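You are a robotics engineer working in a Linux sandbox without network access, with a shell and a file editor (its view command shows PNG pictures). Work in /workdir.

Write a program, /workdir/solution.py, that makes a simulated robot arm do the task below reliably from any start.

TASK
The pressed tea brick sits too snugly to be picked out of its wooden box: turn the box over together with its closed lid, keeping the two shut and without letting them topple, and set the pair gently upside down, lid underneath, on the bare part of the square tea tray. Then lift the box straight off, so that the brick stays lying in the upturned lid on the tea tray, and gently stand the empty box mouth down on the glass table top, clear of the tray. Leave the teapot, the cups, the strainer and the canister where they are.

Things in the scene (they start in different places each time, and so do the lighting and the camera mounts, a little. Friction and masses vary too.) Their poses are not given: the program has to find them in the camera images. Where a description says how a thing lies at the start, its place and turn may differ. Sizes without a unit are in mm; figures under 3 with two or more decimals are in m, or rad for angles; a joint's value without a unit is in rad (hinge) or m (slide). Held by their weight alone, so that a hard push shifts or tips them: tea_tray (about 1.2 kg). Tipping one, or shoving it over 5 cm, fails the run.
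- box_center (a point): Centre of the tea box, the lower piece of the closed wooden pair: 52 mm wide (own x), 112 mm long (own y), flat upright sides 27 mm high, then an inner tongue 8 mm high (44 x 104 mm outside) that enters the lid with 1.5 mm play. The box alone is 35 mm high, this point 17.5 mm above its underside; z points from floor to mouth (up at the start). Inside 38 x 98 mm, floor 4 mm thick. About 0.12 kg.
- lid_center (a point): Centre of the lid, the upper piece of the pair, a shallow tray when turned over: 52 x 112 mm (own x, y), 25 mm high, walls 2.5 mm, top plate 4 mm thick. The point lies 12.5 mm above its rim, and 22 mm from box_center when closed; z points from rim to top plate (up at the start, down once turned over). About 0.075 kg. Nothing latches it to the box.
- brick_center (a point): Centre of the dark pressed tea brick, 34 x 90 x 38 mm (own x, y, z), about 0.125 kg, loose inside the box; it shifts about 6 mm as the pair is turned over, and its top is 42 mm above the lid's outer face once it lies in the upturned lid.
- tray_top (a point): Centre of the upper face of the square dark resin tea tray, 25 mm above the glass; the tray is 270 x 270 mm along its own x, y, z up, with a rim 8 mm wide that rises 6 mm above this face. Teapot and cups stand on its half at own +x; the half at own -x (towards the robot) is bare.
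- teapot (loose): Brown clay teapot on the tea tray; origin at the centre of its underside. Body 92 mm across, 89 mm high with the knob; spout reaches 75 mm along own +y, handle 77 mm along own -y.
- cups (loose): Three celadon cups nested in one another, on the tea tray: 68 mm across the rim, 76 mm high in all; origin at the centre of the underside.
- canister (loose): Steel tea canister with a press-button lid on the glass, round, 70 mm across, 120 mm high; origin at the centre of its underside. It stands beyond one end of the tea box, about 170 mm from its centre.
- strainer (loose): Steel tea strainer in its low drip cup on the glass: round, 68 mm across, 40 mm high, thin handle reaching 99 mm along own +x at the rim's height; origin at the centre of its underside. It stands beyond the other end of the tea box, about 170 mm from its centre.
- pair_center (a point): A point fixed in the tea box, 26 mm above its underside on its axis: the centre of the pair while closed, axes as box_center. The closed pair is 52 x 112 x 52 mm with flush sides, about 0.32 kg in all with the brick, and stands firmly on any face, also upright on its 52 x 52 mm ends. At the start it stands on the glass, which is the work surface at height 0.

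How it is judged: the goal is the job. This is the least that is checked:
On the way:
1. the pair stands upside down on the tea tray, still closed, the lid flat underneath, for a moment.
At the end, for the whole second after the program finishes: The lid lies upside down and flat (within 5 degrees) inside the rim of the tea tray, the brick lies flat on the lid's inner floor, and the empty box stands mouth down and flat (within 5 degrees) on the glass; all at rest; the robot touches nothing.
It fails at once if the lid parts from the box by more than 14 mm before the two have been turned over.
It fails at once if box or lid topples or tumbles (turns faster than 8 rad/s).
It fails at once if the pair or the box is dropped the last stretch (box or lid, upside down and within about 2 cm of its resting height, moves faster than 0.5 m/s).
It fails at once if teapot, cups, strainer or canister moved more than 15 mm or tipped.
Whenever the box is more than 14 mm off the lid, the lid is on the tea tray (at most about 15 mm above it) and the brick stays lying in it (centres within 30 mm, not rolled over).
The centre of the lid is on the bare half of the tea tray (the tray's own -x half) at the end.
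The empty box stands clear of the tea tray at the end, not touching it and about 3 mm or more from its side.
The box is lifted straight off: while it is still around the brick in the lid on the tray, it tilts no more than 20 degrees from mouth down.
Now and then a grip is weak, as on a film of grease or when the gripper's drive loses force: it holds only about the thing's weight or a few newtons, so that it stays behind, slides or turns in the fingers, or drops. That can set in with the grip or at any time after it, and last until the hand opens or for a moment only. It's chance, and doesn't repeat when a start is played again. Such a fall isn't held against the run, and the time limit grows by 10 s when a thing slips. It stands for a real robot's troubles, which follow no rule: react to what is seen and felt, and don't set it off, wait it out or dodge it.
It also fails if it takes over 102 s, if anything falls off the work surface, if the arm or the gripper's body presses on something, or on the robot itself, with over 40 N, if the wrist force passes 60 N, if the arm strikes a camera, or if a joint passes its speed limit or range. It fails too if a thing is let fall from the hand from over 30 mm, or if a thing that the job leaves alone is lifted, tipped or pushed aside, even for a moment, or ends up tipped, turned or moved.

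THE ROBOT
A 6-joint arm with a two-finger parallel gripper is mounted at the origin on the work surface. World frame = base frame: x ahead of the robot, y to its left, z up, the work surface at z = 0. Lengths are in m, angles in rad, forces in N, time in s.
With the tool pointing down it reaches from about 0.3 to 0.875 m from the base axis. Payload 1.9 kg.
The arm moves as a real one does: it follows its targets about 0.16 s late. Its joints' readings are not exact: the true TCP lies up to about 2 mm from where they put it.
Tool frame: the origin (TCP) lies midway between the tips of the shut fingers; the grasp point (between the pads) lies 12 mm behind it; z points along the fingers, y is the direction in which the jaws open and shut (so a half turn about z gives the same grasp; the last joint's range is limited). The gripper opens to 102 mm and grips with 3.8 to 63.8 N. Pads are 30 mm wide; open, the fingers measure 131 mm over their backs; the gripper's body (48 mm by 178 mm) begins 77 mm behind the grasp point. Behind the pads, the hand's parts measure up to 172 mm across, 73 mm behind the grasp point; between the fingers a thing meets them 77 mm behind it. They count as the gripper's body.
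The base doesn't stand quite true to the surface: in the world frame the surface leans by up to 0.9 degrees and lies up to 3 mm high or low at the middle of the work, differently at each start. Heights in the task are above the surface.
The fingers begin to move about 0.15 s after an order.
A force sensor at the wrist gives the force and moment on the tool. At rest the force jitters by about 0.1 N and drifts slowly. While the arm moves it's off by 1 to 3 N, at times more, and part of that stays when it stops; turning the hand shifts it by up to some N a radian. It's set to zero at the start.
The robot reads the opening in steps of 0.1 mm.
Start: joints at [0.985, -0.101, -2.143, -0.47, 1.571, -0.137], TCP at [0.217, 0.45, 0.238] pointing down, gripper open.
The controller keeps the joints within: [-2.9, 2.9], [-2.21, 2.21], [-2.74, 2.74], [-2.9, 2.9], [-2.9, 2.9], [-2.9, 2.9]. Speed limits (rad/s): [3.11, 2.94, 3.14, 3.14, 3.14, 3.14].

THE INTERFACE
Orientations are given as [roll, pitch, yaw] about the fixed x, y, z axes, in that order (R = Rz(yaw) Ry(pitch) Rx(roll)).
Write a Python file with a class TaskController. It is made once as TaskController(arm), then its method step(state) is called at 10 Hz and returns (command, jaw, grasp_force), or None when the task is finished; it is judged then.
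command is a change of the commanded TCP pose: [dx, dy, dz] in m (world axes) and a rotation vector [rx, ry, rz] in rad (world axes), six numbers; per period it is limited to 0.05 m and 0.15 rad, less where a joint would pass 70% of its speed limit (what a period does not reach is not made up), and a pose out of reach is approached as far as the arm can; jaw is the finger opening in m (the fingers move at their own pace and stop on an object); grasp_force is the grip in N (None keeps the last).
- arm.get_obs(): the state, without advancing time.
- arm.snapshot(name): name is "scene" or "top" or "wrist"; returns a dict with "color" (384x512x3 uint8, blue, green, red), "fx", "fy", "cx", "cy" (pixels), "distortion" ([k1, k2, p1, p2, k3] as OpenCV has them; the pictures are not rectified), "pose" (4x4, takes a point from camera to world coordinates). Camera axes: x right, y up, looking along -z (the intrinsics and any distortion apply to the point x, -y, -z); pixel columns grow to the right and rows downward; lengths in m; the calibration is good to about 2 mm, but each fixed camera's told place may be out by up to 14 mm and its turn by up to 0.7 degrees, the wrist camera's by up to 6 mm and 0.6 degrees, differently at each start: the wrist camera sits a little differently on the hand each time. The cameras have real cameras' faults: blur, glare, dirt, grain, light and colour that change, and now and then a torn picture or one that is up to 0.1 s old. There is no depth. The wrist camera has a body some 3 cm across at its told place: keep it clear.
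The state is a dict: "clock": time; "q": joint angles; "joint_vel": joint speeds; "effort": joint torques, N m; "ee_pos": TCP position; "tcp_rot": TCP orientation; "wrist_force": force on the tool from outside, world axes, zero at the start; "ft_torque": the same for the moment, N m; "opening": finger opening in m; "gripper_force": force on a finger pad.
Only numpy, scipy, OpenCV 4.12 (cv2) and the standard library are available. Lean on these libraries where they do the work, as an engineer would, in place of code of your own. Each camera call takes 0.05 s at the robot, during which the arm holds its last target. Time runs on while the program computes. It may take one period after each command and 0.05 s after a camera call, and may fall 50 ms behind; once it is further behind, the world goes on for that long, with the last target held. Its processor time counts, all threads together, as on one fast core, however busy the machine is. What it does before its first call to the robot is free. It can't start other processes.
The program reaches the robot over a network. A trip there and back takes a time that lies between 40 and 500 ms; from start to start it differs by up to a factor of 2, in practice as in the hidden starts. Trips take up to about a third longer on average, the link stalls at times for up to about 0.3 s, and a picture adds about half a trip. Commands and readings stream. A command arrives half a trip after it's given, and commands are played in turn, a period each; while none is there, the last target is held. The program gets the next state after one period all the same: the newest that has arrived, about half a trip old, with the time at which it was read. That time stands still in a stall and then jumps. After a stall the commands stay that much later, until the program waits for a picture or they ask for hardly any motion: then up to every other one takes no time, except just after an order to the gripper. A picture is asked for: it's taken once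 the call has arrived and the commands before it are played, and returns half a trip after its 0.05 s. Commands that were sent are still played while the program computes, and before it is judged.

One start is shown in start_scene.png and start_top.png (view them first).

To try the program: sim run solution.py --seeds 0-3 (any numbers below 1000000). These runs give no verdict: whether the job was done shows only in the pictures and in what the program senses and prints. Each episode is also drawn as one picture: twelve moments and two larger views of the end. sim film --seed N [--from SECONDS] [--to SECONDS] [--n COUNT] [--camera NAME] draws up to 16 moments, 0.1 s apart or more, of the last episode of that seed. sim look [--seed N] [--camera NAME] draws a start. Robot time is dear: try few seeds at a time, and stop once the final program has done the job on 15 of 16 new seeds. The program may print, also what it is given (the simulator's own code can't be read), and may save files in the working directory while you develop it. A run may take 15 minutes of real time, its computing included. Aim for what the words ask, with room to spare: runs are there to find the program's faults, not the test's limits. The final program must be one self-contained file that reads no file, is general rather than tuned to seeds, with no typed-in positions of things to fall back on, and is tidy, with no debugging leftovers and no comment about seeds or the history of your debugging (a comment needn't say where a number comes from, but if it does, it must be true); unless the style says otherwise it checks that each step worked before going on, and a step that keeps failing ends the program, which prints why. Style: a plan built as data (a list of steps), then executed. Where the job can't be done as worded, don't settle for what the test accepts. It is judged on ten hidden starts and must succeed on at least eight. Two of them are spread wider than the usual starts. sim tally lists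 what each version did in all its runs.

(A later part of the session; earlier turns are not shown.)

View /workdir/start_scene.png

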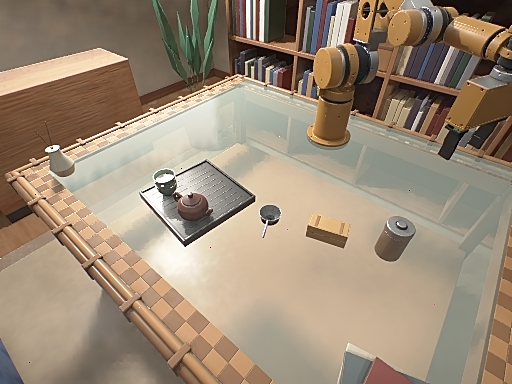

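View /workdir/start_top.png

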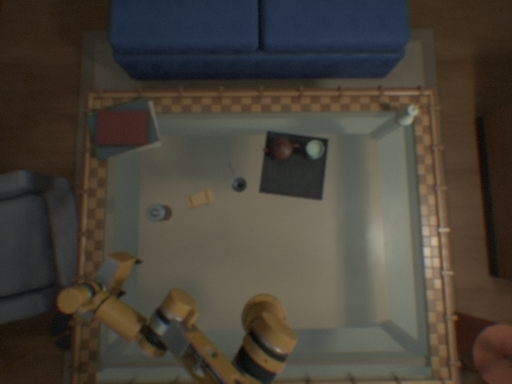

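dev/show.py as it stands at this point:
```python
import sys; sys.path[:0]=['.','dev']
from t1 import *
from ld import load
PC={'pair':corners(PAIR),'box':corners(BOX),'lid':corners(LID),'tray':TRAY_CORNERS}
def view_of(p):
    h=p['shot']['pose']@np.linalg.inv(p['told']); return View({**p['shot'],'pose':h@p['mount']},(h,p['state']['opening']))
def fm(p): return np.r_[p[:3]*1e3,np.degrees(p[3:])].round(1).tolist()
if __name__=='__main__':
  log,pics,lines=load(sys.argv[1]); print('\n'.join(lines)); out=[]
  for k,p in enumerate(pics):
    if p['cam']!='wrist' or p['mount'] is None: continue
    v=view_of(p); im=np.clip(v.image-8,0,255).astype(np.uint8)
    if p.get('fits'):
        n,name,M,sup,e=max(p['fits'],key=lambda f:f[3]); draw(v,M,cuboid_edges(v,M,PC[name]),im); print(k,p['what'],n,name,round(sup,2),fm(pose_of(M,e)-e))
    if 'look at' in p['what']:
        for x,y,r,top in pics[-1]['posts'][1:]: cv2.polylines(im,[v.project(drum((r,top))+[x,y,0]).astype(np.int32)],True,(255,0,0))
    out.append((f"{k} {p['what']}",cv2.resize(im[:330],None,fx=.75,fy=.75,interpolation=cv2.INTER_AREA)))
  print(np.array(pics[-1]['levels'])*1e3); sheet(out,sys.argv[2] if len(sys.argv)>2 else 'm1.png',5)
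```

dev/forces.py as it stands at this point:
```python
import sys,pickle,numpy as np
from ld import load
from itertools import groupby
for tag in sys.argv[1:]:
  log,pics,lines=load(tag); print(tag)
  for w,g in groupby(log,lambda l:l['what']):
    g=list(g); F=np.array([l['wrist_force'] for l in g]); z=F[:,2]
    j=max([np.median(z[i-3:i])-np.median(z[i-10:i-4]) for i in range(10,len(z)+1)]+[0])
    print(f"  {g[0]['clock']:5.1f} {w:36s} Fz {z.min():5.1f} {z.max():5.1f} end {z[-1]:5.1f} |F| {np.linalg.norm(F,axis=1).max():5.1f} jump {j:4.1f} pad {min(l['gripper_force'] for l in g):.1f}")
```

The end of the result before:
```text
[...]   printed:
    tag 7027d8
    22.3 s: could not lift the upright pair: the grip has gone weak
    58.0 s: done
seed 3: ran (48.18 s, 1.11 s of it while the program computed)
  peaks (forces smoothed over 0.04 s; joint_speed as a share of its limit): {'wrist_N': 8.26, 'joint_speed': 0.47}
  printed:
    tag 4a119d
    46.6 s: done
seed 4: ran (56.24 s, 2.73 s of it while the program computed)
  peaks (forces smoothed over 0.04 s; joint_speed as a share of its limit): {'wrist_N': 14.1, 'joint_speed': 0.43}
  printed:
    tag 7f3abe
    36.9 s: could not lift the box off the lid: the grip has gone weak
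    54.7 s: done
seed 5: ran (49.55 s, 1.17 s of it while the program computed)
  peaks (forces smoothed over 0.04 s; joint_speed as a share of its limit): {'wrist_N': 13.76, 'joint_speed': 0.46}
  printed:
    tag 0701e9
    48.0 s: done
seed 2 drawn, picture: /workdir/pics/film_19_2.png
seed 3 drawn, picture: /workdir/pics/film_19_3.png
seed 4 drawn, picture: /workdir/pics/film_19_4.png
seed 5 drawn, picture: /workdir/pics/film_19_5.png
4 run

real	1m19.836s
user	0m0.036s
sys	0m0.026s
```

```bash
cd /workdir; python3 dev/show.py 7027d8 m1.png; python3 dev/show.py 7f3abe m2.png; python3 dev/forces.py 7027d8 7f3abe 0701e9 4a119d | awk '/^[0-9a-f]/ || /lift|carry|turn|down|let go/'
```

View /workdir/m1.png

View /workdir/m2.png

View /workdir/pics/film_19_5.png

```text
  0.7 survey the table                   True None Fz 0.0
  4.1 look at the tray                   True None Fz -0.1
  6.5 look at the pair                   True [634.2, -222.7, 21.3, 76.3, 0.0] Fz -0.2
  9.6 move up to the pair                True [636.6, -221.7, 21.8, -103.9, 0.0] Fz -0.3
 11.4 reach for the pair                 True [636.6, -221.7, 21.8, -103.9, 0.0] Fz 0.2
 11.9 grip the pair                      True [637.4, -220.4, 23.0, -104.0, 0.0] Fz 0.2
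 13.0 lift the pair                      True [637.4, -220.4, 23.0, -104.0, 0.0] Fz -3.2
 15.9 turn the pair on end               True [554.4, -142.3, 61.0, -104.4, 89.9] Fz -3.0
 18.0 set down the upright pair          True [555.7, -142.9, 54.6, -104.5, 90.0] Fz -0.0
 18.7 let go of the upright pair         True [555.1, -143.2, 54.1, -104.7, 90.0] Fz 1.1
 21.4 swing round to the box's side      True [555.1, -143.2, 54.1, -104.7, 90.0] Fz -0.1
 21.9 grip the upright pair              True [555.2, -144.7, 53.5, -104.6, 90.0] Fz 0.1
 22.3 lift the upright pair              False [555.2, -144.7, 53.5, -104.6, 90.0] Fz 0.2
 23.0 put down what is in the hand       True [554.8, -144.6, 53.5, -104.8, 90.0] Fz -0.1
 25.6 find the piece again               True [554.9, -143.1, 47.0, -105.3, 90.0] Fz 0.2
 28.7 move up to the pair                True [555.0, -144.8, 53.0, -104.8, 90.0] Fz 0.2
 30.5 reach for the pair                 True [555.0, -144.8, 53.0, -104.8, 90.0] Fz -0.3
 31.0 grip the pair                      True [555.5, -144.9, 53.6, -104.7, 90.0] Fz -0.0
 32.4 lift the pair                      True [555.5, -144.9, 53.6, -104.7, 90.0] Fz -3.2
 36.1 carry the pair over the tray       True [540.6, 196.6, 88.4, -107.3, 90.0] Fz -3.3
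 39.5 turn the pair lid down             True [540.7, 197.0, 58.5, -107.2, 180.0] Fz -3.3
 41.5 set down the turned pair           True [541.2, 197.1, 51.8, -107.2, 180.0] Fz -1.1
 42.2 let go of the turned pair          True [538.4, 195.5, 53.4, -105.0, 180.0] Fz 0.3
 44.2 move up to the turned pair         True [541.8, 196.5, 51.2, -107.2, 180.0] Fz -0.2
 44.6 check that the pair lies lid down  True [541.8, 196.5, 51.2, -107.2, 180.0] Fz -0.2
 46.2 reach for the box                  True [541.8, 196.5, 51.2, -107.2, 180.0] Fz -0.1
 46.7 grip the box                       True [542.2, 196.5, 51.0, -107.4, 180.0] Fz -0.0
 48.4 lift the box off the lid           True [541.7, 196.5, 91.3, -107.2, 180.0] Fz -1.4
 50.9 carry the box to the glass         True [381.1, 196.9, 25.6, -107.3, 180.0] Fz -1.8
 53.4 set down the box                   True [382.1, 197.3, 17.0, -107.3, 180.0] Fz 9.8
 54.1 let go of the box                  True [380.7, 196.5, 19.0, -107.3, 180.0] Fz 0.6
 56.3 check the box                      True [381.4, 195.8, 15.9, -107.0, 180.0] Fz -0.2
 58.0 check lid and brick                True [381.4, 195.8, 15.9, -107.0, 180.0] Fz 0.1
3 look at the tray fit_tray tray 1.0 [-16.0, -7.4, 0.8, 0.7, 0.1]
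4 look at the pair fit_resting pair 0.93 [-14.5, -1.5, -4.7, 0.3, 0.0]
5 move up to the pair fit_resting pair 0.88 [2.4, 1.0, 0.6, -0.2, 0.5]
6 grip the pair fit_held pair 0.9 [0.6, 1.1, 0.9, -0.1, 0.1]
7 turn the pair on end fit_held pair 1.0 [0.1, -0.3, -0.1, 0.1, -0.1]
8 set down the upright pair fit_held pair 1.0 [0.1, -0.3, -0.0, 0.1, -0.3]
9 let go of the upright pair fit_resting pair 0.98 [-0.6, -0.3, -0.5, -0.2, 0.1]
10 grip the upright pair fit_held pair 0.93 [0.0, -1.5, -0.8, 0.2, 0.4]
11 put down what is in the hand fit_held pair 0.92 [0.4, 0.2, 0.2, 0.1, 0.6]
12 find the piece again fit_resting pair 0.97 [0.0, 1.5, -6.9, -90.5, -0.4]
13 move up to the pair fit_resting pair 0.9 [0.2, -1.7, 6.0, 0.4, 0.8]
14 grip the pair fit_held pair 0.88 [0.3, -0.3, 0.4, 0.1, 0.2]
15 carry the pair over the tray fit_held pair 0.9 [0.7, 1.7, 0.4, -0.1, 1.6]
16 turn the pair lid down fit_held pair 0.85 [-0.3, -1.4, -1.2, 0.0, -3.8]
17 set down the turned pair fit_held pair 0.89 [-0.2, -1.2, -1.0, 0.1, -3.5]
18 let go of the turned pair fit_resting pair 0.85 [-2.8, -1.6, 1.7, 2.2, -0.7]
19 move up to the turned pair fit_resting pair 0.99 [3.3, 1.0, -2.2, -2.2, -0.3]
20 grip the box fit_held pair 0.93 [0.3, -0.2, -0.4, -0.2, -0.3]
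21 lift the box off the lid fit_held box 0.83 [-0.5, -2.7, 1.2, -0.1, 2.3]
22 carry the box to the glass fit_held box 0.85 [-0.5, -0.7, 1.2, -0.2, -1.6]
23 set down the box fit_held box 0.85 [-0.5, -0.6, 1.1, -0.1, -1.6]
24 let go of the box fit_resting box 0.98 [-1.4, -0.8, 2.0, -0.0, -0.6]
25 check the box fit_resting box 0.85 [0.8, -0.7, -3.1, 0.3, 0.2]
26 check lid and brick fit_resting lid 0.82 [-0.8, -0.5, 3.1, 0.1, -0.1]
[[ 611.05  227.99    0.82    2.  ]
 [ 634.21 -222.74   -4.72    4.  ]
 [ 637.36 -220.4    -3.01    1.5 ]
 [ 555.69 -142.88   -1.42    1.5 ]
 [ 555.24 -144.66   -2.48    1.5 ]
 [ 555.52 -144.9    -2.4     1.5 ]
 [ 541.2   197.12    0.76    1.5 ]
 [ 542.17  196.46    0.02    1.5 ]
 [ 382.06  197.35   -0.47    1.5 ]]
  0.7 survey the table                   True None Fz 0.1
  4.0 look at the tray                   True None Fz -0.4
  6.7 look at the pair                   True [625.6, -305.0, 26.8, 85.0, 0.0] Fz -0.0
  9.7 move up to the pair                True [628.2, -304.9, 26.4, -95.5, 0.0] Fz -0.6
 11.3 reach for the pair                 True [628.2, -304.9, 26.4, -95.5, 0.0] Fz -0.7
 11.7 grip the pair                      True [628.5, -308.2, 25.7, -95.3, 0.0] Fz -0.7
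 12.7 lift the pair                      True [628.5, -308.2, 25.7, -95.3, 0.0] Fz -4.0
 15.6 turn the pair on end               True [546.1, -224.4, 63.7, -112.4, 89.9] Fz -2.8
 17.8 set down the upright pair          True [546.6, -224.8, 55.4, -112.4, 90.0] Fz 0.3
 18.4 let go of the upright pair         True [545.5, -227.8, 58.9, -112.1, 90.0] Fz 0.5
 20.9 swing round to the box's side      True [545.5, -227.8, 58.9, -112.1, 90.0] Fz -0.8
 21.3 grip the upright pair              True [545.2, -230.7, 58.4, -111.7, 90.0] Fz -0.3
 22.4 lift the upright pair              True [545.2, -230.7, 58.4, -111.7, 90.0] Fz -4.1
 26.5 carry the pair over the tray       True [520.1, 199.2, 89.4, -94.9, 89.9] Fz -4.1
 29.6 turn the pair lid down             True [520.3, 200.1, 59.8, -94.8, 179.9] Fz -3.0
 31.7 set down the turned pair           True [520.7, 200.1, 51.7, -94.9, 180.0] Fz 0.2
 32.3 let go of the turned pair          True [520.5, 197.6, 53.8, -94.7, 180.0] Fz 0.2
 34.3 move up to the turned pair         True [521.4, 197.6, 52.7, -94.1, 180.0] Fz -0.1
 34.6 check that the pair lies lid down  True [521.4, 197.6, 52.7, -94.1, 180.0] Fz -0.0
 36.1 reach for the box                  True [521.4, 197.6, 52.7, -94.1, 180.0] Fz -0.2
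 36.5 grip the box                       True [522.2, 197.7, 52.7, -94.3, 180.0] Fz -0.1
 36.9 lift the box off the lid           False [522.2, 197.7, 61.2, -94.3, 180.0] Fz 0.2
 37.5 put down what is in the hand       True [521.7, 197.7, 61.0, -94.1, 180.0] Fz -0.5
 39.6 find the piece again               True [522.2, 196.5, 63.0, -93.7, 180.0] Fz 0.1
 42.1 move up to the box                 True [522.1, 196.1, 62.0, -94.0, 180.0] Fz 0.0
 43.8 reach for the box                  True [522.1, 196.1, 62.0, -94.0, 180.0] Fz -0.2
 44.2 grip the box                       True [522.9, 195.6, 61.3, -94.1, 180.0] Fz -0.4
 45.9 lift the box                       True [522.2, 195.5, 92.2, -94.0, 180.0] Fz -1.1
 48.2 carry the box to the glass         True [383.0, 197.0, 27.3, -93.7, 179.9] Fz -1.5
 50.3 set down the box                   True [383.6, 197.3, 20.4, -93.7, 180.0] Fz 10.9
 51.1 let go of the box                  True [382.6, 199.6, 21.9, -93.7, 180.0] Fz -0.6
 53.2 check the box                      True [383.0, 198.2, 20.5, -94.1, 180.0] Fz 0.1
 54.7 check lid and brick                True [383.0, 198.2, 20.5, -94.1, 180.0] Fz 0.1
3 look at the tray fit_tray tray 0.99 [6.3, 0.8, 0.3, 1.1, 0.2]
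4 look at the pair fit_resting pair 0.97 [10.9, -4.2, 0.8, 1.0, -0.0]
5 move up to the pair fit_resting pair 0.94 [2.6, 0.1, -0.4, -0.5, 0.4]
6 grip the pair fit_held pair 0.81 [-0.3, -3.9, -1.7, 0.2, 0.0]
7 turn the pair on end fit_held pair 1.0 [-0.6, -3.1, 3.5, 0.2, 0.3]
8 set down the upright pair fit_held pair 1.0 [-0.7, -3.2, 3.7, 0.2, 0.1]
9 let go of the upright pair fit_resting pair 0.97 [-1.1, -3.0, 3.5, 0.4, 0.0]
10 grip the upright pair fit_held pair 0.86 [-0.6, -3.2, -1.2, 0.4, -0.5]
11 carry the pair over the tray fit_held pair 0.88 [0.6, 2.0, 0.7, 0.3, 0.8]
12 turn the pair lid down fit_held pair 0.97 [-0.1, -2.4, 1.3, 0.3, -1.1]
13 set down the turned pair fit_held pair 0.96 [0.1, -2.1, 1.5, 0.2, -0.8]
14 let go of the turned pair fit_resting pair 1.0 [-0.2, -2.5, 2.0, 0.2, -0.2]
15 move up to the turned pair fit_resting pair 0.84 [0.9, 0.0, -1.1, 0.5, 0.2]
16 grip the box fit_held pair 0.73 [0.4, -0.4, -0.7, -0.2, -0.2]
17 put down what is in the hand fit_held box 0.89 [0.2, -2.5, 2.1, 0.1, 3.8]
18 find the piece again fit_resting box 0.99 [0.5, -1.2, 2.5, 0.4, 2.7]
19 move up to the box fit_resting box 0.84 [-0.1, -0.3, -1.0, -0.3, 0.1]
20 grip the box fit_held box 0.68 [0.4, -1.0, -1.6, -0.1, 0.2]
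21 lift the box fit_held box 0.91 [0.4, -1.3, -2.1, -0.1, -3.3]
22 carry the box to the glass fit_held box 0.78 [0.0, 1.5, 2.7, 0.2, 5.2]
23 set down the box fit_held box 0.78 [0.1, 1.5, 2.6, 0.2, 5.2]
24 let go of the box fit_resting box 0.86 [-0.9, 2.3, 1.5, -0.0, -0.7]
25 check the box fit_resting box 0.88 [0.4, -1.4, -1.4, -0.4, 0.2]
26 check lid and brick fit_resting lid 0.78 [0.4, 1.9, -0.4, 0.5, -0.1]
[[ 604.91  232.21    0.31    2.  ]
 [ 625.59 -305.04    0.81    4.  ]
 [ 628.46 -308.25   -0.34    1.5 ]
 [ 546.58 -224.81   -0.56    1.5 ]
 [ 545.15 -230.69    2.4     1.5 ]
 [ 520.71  200.09    0.74    1.5 ]
 [ 522.19  197.74    1.72    1.5 ]
 [ 522.89  195.61    1.77    1.5 ]
 [ 383.57  197.29    2.92    1.5 ]]
7027d8
   11.9 lift the pair                        Fz  -3.4   1.2 end  -3.3 |F|   3.5 jump  0.0 pad 22.0
   13.0 turn the pair on end                 Fz  -4.0  -2.3 end  -3.0 |F|   4.0 jump  0.8 pad 22.0
   15.9 set down the upright pair            Fz  -3.8  -0.0 end  -0.0 |F|   3.9 jump  0.0 pad 22.0
   18.0 let go of the upright pair           Fz   1.1   3.6 end   1.1 |F|   4.5 jump  0.0 pad 0.0
   21.9 lift the upright pair                Fz   0.5   0.5 end   0.5 |F|   0.8 jump  0.0 pad 22.0
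   22.3 put down what is in the hand         Fz  -0.5   0.2 end  -0.1 |F|   1.0 jump  0.0 pad 0.0
   31.0 lift the pair                        Fz  -3.8   1.5 end  -3.2 |F|   4.0 jump  0.0 pad 22.0
   32.4 carry the pair over the tray         Fz  -4.1  -2.3 end  -3.5 |F|   4.3 jump  0.6 pad 22.0
   36.1 turn the pair lid down               Fz  -4.1  -1.8 end  -2.7 |F|   4.3 jump  1.1 pad 22.0
   39.5 set down the turned pair             Fz  -3.5  -1.1 end  -1.1 |F|   3.7 jump  0.1 pad 22.0
   41.5 let go of the turned pair            Fz   0.3   1.1 end   0.3 |F|   2.0 jump  0.0 pad 0.0
   42.2 move up to the turned pair           Fz  -0.5   1.7 end  -0.2 |F|   2.2 jump  1.2 pad 0.0
   44.2 check that the pair lies lid down    Fz  -0.2  -0.2 end  -0.2 |F|   1.1 jump  0.0 pad 0.0
   46.7 lift the box off the lid             Fz  -1.8   0.8 end  -1.5 |F|   2.1 jump  0.2 pad 22.0
   48.4 carry the box to the glass           Fz  -2.6  -0.4 end  -1.8 |F|   3.0 jump  0.9 pad 22.0
   50.9 set down the box                     Fz  -1.7   9.8 end   9.8 |F|  10.5 jump  6.2 pad 22.0
   53.4 let go of the box                    Fz   0.6  16.2 end   0.6 |F|  16.9 jump  0.0 pad 0.0
7f3abe
   11.7 lift the pair                        Fz  -4.2   1.6 end  -4.0 |F|   4.7 jump  0.0 pad 22.0
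   12.7 turn the pair on end                 Fz  -4.4  -1.5 end  -3.0 |F|   5.3 jump  1.1 pad 22.0
   15.6 set down the upright pair            Fz  -3.1   0.3 end   0.3 |F|   3.3 jump  0.2 pad 22.0
   17.8 let go of the upright pair           Fz   0.0   4.5 end   0.0 |F|   4.8 jump  0.0 pad 0.0
   21.3 lift the upright pair                Fz  -4.1   0.5 end  -4.1 |F|   4.8 jump  0.0 pad 22.0
   22.4 carry the pair over the tray         Fz  -5.0  -3.2 end  -4.4 |F|   5.4 jump  0.8 pad 22.0
   26.5 turn the pair lid down               Fz  -4.3  -1.9 end  -2.8 |F|   5.1 jump  1.0 pad 22.0
   29.6 set down the turned pair             Fz  -3.3   0.2 end   0.2 |F|   3.8 jump  0.4 pad 22.0
   31.7 let go of the turned pair            Fz  -1.4   3.8 end   0.2 |F|   3.9 jump  0.0 pad 0.0
   32.3 move up to the turned pair           Fz  -0.4   1.0 end  -0.3 |F|   3.8 jump  0.8 pad 0.0
   34.3 check that the pair lies lid down    Fz  -0.0  -0.0 end  -0.0 |F|   2.0 jump  0.0 pad 0.0
   36.5 lift the box off the lid             Fz   0.3   0.3 end   0.3 |F|   1.7 jump  0.0 pad 22.0
   36.9 put down what is in the hand         Fz  -0.5   0.2 end  -0.5 |F|   2.5 jump  0.0 pad 4.9
   44.2 lift the box                         Fz  -2.0   3.0 end  -1.0 |F|   3.3 jump  0.5 pad 22.0
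   45.9 carry the box to the glass           Fz  -2.0  -0.6 end  -1.5 |F|   3.6 jump  0.6 pad 22.0
   48.2 set down the box                     Fz  -1.6  10.9 end  10.9 |F|  11.0 jump  6.6 pad 22.0
   50.3 let go of the box                    Fz  -1.4  13.1 end  -0.6 |F|  13.3 jump  0.0 pad 0.0
0701e9
   12.7 lift the pair                        Fz  -3.7   2.0 end  -3.4 |F|   3.9 jump  0.0 pad 22.0
   13.8 turn the pair on end                 Fz  -4.3  -2.4 end  -3.9 |F|   4.4 jump  0.7 pad 22.0
   16.8 set down the upright pair            Fz  -4.3   7.3 end   7.3 |F|   7.8 jump  6.4 pad 22.0
   18.5 let go of the upright pair           Fz  -3.4  10.8 end  -0.7 |F|  11.2 jump  0.0 pad 0.0
   22.2 lift the upright pair                Fz  -3.4   1.8 end  -2.9 |F|   3.7 jump  0.0 pad 21.8
   23.3 carry the pair over the tray         Fz  -4.3  -2.0 end  -3.3 |F|   5.0 jump  1.2 pad 22.0
   26.5 turn the pair lid down               Fz  -4.9  -1.9 end  -3.7 |F|   4.9 jump  1.3 pad 22.0
   29.7 set down the turned pair             Fz  -4.1   0.0 end   0.0 |F|   4.1 jump  1.5 pad 22.0
   31.9 let go of the turned pair            Fz  -2.1   3.2 end  -0.7 |F|   3.6 jump  0.0 pad 0.0
   32.5 move up to the turned pair           Fz  -1.4   0.6 end  -0.3 |F|   1.8 jump  0.7 pad 0.0
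   34.6 check that the pair lies lid down    Fz  -0.1  -0.1 end  -0.1 |F|   0.3 jump  0.0 pad 0.0
   36.8 lift the box off the lid             Fz  -1.3   2.6 end  -0.9 |F|   2.6 jump  0.1 pad 21.6
   38.7 carry the box to the glass           Fz  -1.3   0.4 end  -0.9 |F|   1.5 jump  0.9 pad 22.0
   41.1 set down the box                     Fz  -1.2   9.8 end   9.8 |F|  10.1 jump  5.8 pad 22.0
   43.5 let go of the box                    Fz  -0.8  14.1 end   0.0 |F|  14.4 jump  0.0 pad 0.0
4a119d
   12.2 lift the pair                        Fz  -3.5   0.1 end  -2.8 |F|   3.5 jump  0.0 pad 21.9
   13.2 turn the pair on end                 Fz  -4.2  -2.5 end  -3.5 |F|   4.2 jump  0.9 pad 21.9
   16.1 set down the upright pair            Fz  -3.8  -0.8 end  -0.8 |F|   3.9 jump  0.2 pad 22.0
   17.9 let go of the upright pair           Fz  -1.5   1.7 end  -0.4 |F|   2.4 jump  0.0 pad 0.0
   21.4 lift the upright pair                Fz  -3.5   0.7 end  -2.8 |F|   3.5 jump  0.0 pad 21.9
   22.4 carry the pair over the tray         Fz  -3.9  -1.9 end  -2.7 |F|   4.0 jump  1.0 pad 21.9
   25.8 turn the pair lid down               Fz  -4.7  -2.0 end  -3.3 |F|   4.7 jump  0.5 pad 21.8
   28.9 set down the turned pair             Fz  -3.7  -0.6 end  -0.6 |F|   3.7 jump  0.4 pad 21.8
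   30.8 let go of the turned pair            Fz  -2.3   2.3 end  -0.6 |F|   2.7 jump  0.0 pad 0.0
   31.4 move up to the turned pair           Fz  -1.6   0.7 end  -0.3 |F|   1.7 jump  0.8 pad 0.0
   33.4 check that the pair lies lid down    Fz  -0.4  -0.4 end  -0.4 |F|   0.7 jump  0.0 pad 0.0
   35.6 lift the box off the lid             Fz  -1.7   3.1 end  -1.3 |F|   3.3 jump  0.2 pad 22.0
   37.2 carry the box to the glass           Fz  -1.8   0.1 end  -1.7 |F|   2.0 jump  0.8 pad 22.0
   40.0 set down the box                     Fz  -1.4   2.6 end   2.6 |F|   2.7 jump  0.4 pad 22.0
   42.2 let go of the box                    Fz  -0.7   6.0 end  -0.3 |F|   6.3 jump  0.0 pad 0.0
```

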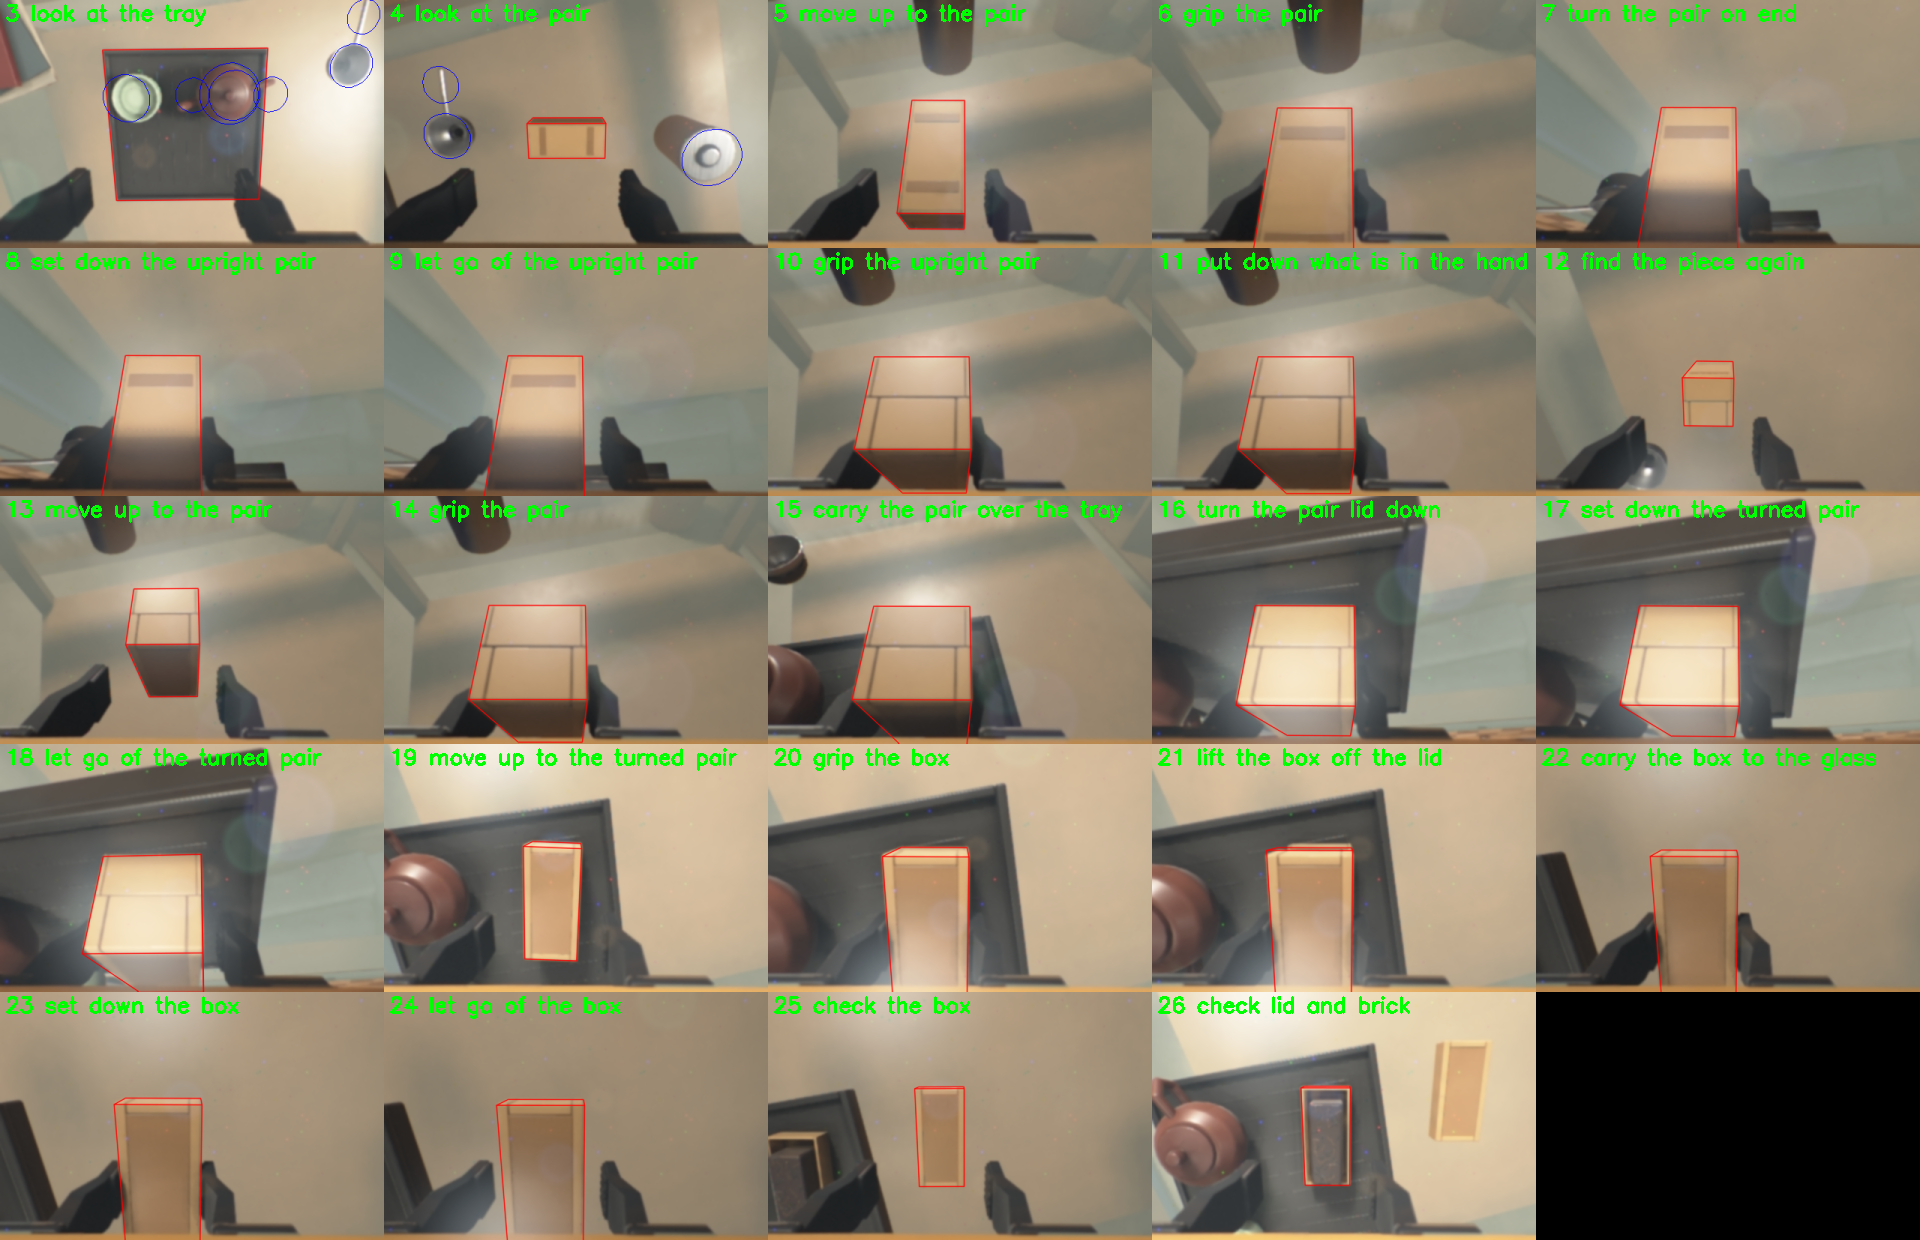

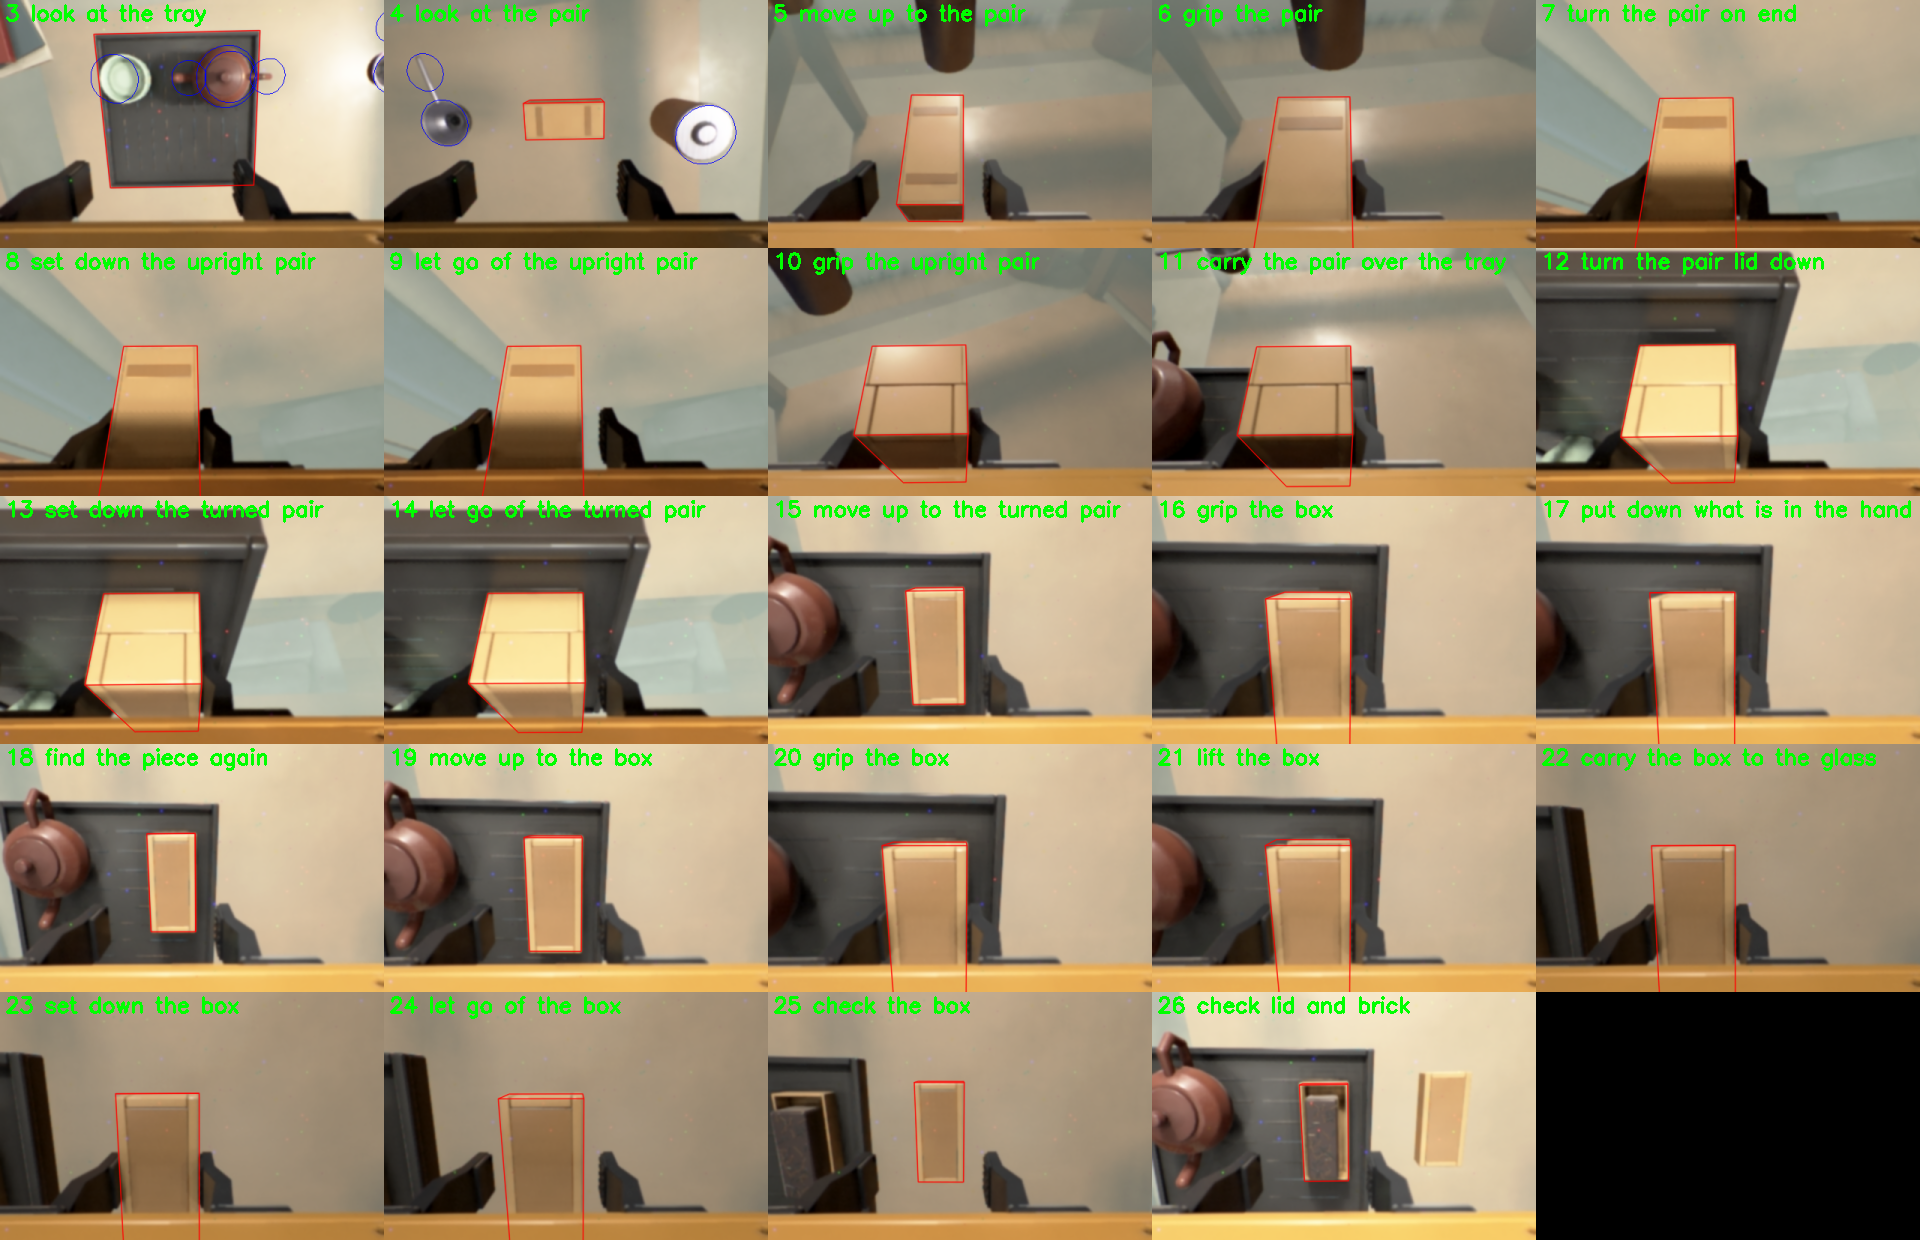

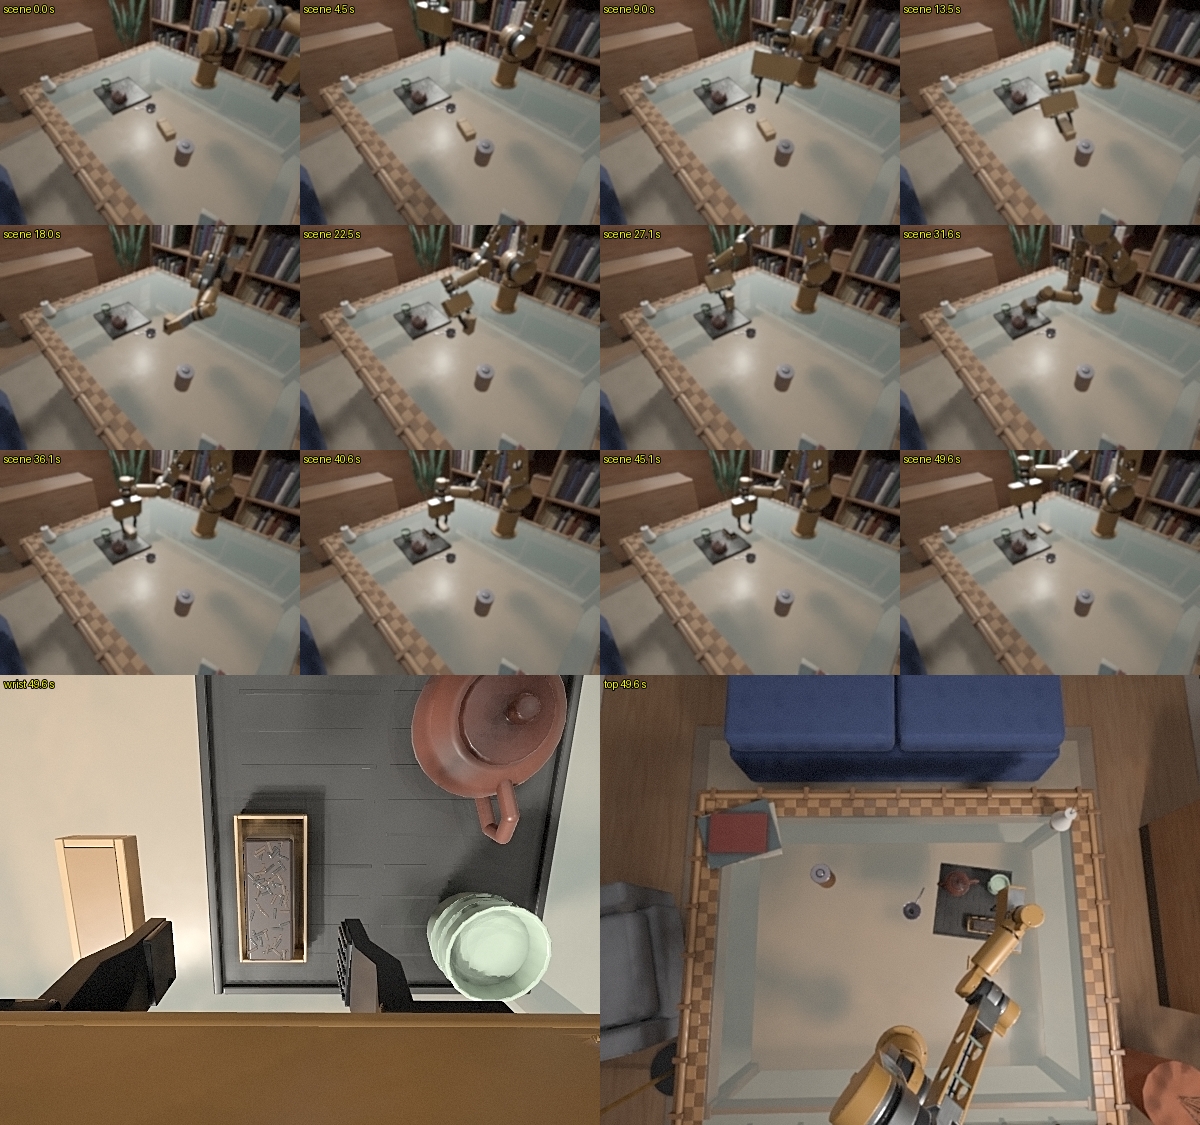

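```bash
cd /workdir; cat > dev/tq.py <<'E'
import sys; sys.path[:0]=['.','dev']
from show import *
from itertools import groupby
for tag in sys.argv[1:]:
  log,pics,lines=load(tag); print(tag)
  for w,g in groupby(log,lambda l:l['what']):
    g=list(g); H=np.array([handm(l) for l in g]); T=np.array([l['ft_torque'] for l in g]); s=-H[:,2,0]; m=(T*H[:,:3,1]).sum(1); ok=np.abs(s)>.35
    if ok.any():
        k=(m/s)[ok]; k3=np.array([np.median(k[max(i-2,0):i+1]) for i in range(len(k))]); print(f"  {w:36s} first {k[0]:.3f} min {k3.min():.3f} max {k3.max():.3f} last {k3[-1]:.3f}")
E
python3 dev/tq.py old1 7027d8 7f3abe 0701e9 4a119d | grep -v -e "move up" -e "let go" -e "set down" -e "swing" -e "reach"
```

```text
old1
  grip the pair                        first -0.851 min -0.853 max -0.847 last -0.847
  lift the pair                        first -0.793 min -1.462 max -0.661 last -1.460
  turn the pair on end                 first -1.462 min -1.537 max -1.462 last -1.531
  grip the upright pair                first -0.890 min -0.899 max -0.890 last -0.896
  lift the upright pair                first -1.032 min -1.518 max -0.894 last -1.511
  carry the pair over the tray         first -1.507 min -1.567 max -1.472 last -1.567
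  turn the pair lid down               first -1.509 min -1.558 max -1.460 last -1.544
  check that the pair lies lid down    first -0.907 min -0.940 max -0.898 last -0.914
7027d8
  grip the pair                        first -0.862 min -0.862 max -0.857 last -0.857
  lift the pair                        first -0.814 min -1.502 max -0.814 last -1.502
  turn the pair on end                 first -1.481 min -1.566 max -1.469 last -1.566
  grip the upright pair                first -0.830 min -0.848 max -0.830 last -0.848
  lift the upright pair                first -0.763 min -0.763 max -0.763 last -0.763
  put down what is in the hand         first -0.809 min -0.874 max -0.809 last -0.874
  find the piece again                 first -0.845 min -0.902 max -0.843 last -0.902
  grip the pair                        first -0.854 min -0.854 max -0.838 last -0.838
  lift the pair                        first -0.831 min -1.493 max -0.757 last -1.493
  carry the pair over the tray         first -1.489 min -1.543 max -1.450 last -1.536
  turn the pair lid down               first -1.507 min -1.578 max -1.500 last -1.568
7f3abe
  grip the pair                        first -0.957 min -0.957 max -0.949 last -0.949
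  lift the pair                        first -1.076 min -1.600 max -0.808 last -1.600
  turn the pair on end                 first -1.565 min -1.626 max -1.515 last -1.538
  grip the upright pair                first -0.939 min -0.941 max -0.936 last -0.936
  lift the upright pair                first -0.888 min -1.627 max -0.704 last -1.613
  carry the pair over the tray         first -1.618 min -1.662 max -1.558 last -1.656
  turn the pair lid down               first -1.633 min -1.642 max -1.468 last -1.561
0701e9
  grip the pair                        first -1.012 min -1.012 max -1.004 last -1.011
  lift the pair                        first -0.995 min -1.642 max -0.910 last -1.624
  turn the pair on end                 first -1.589 min -1.617 max -1.556 last -1.587
  grip the upright pair                first -1.015 min -1.019 max -1.008 last -1.019
  lift the upright pair                first -0.584 min -1.648 max -0.584 last -1.623
  carry the pair over the tray         first -1.637 min -1.680 max -1.592 last -1.680
  turn the pair lid down               first -1.600 min -1.661 max -1.561 last -1.596
4a119d
  grip the pair                        first -0.889 min -0.896 max -0.885 last -0.885
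  lift the pair                        first -0.871 min -1.489 max -0.871 last -1.468
  turn the pair on end                 first -1.454 min -1.506 max -1.454 last -1.469
  grip the upright pair                first -0.872 min -0.883 max -0.872 last -0.883
  lift the upright pair                first -0.875 min -1.484 max -0.752 last -1.478
  carry the pair over the tray         first -1.455 min -1.526 max -1.442 last -1.526
  turn the pair lid down               first -1.495 min -1.515 max -1.447 last -1.500
```

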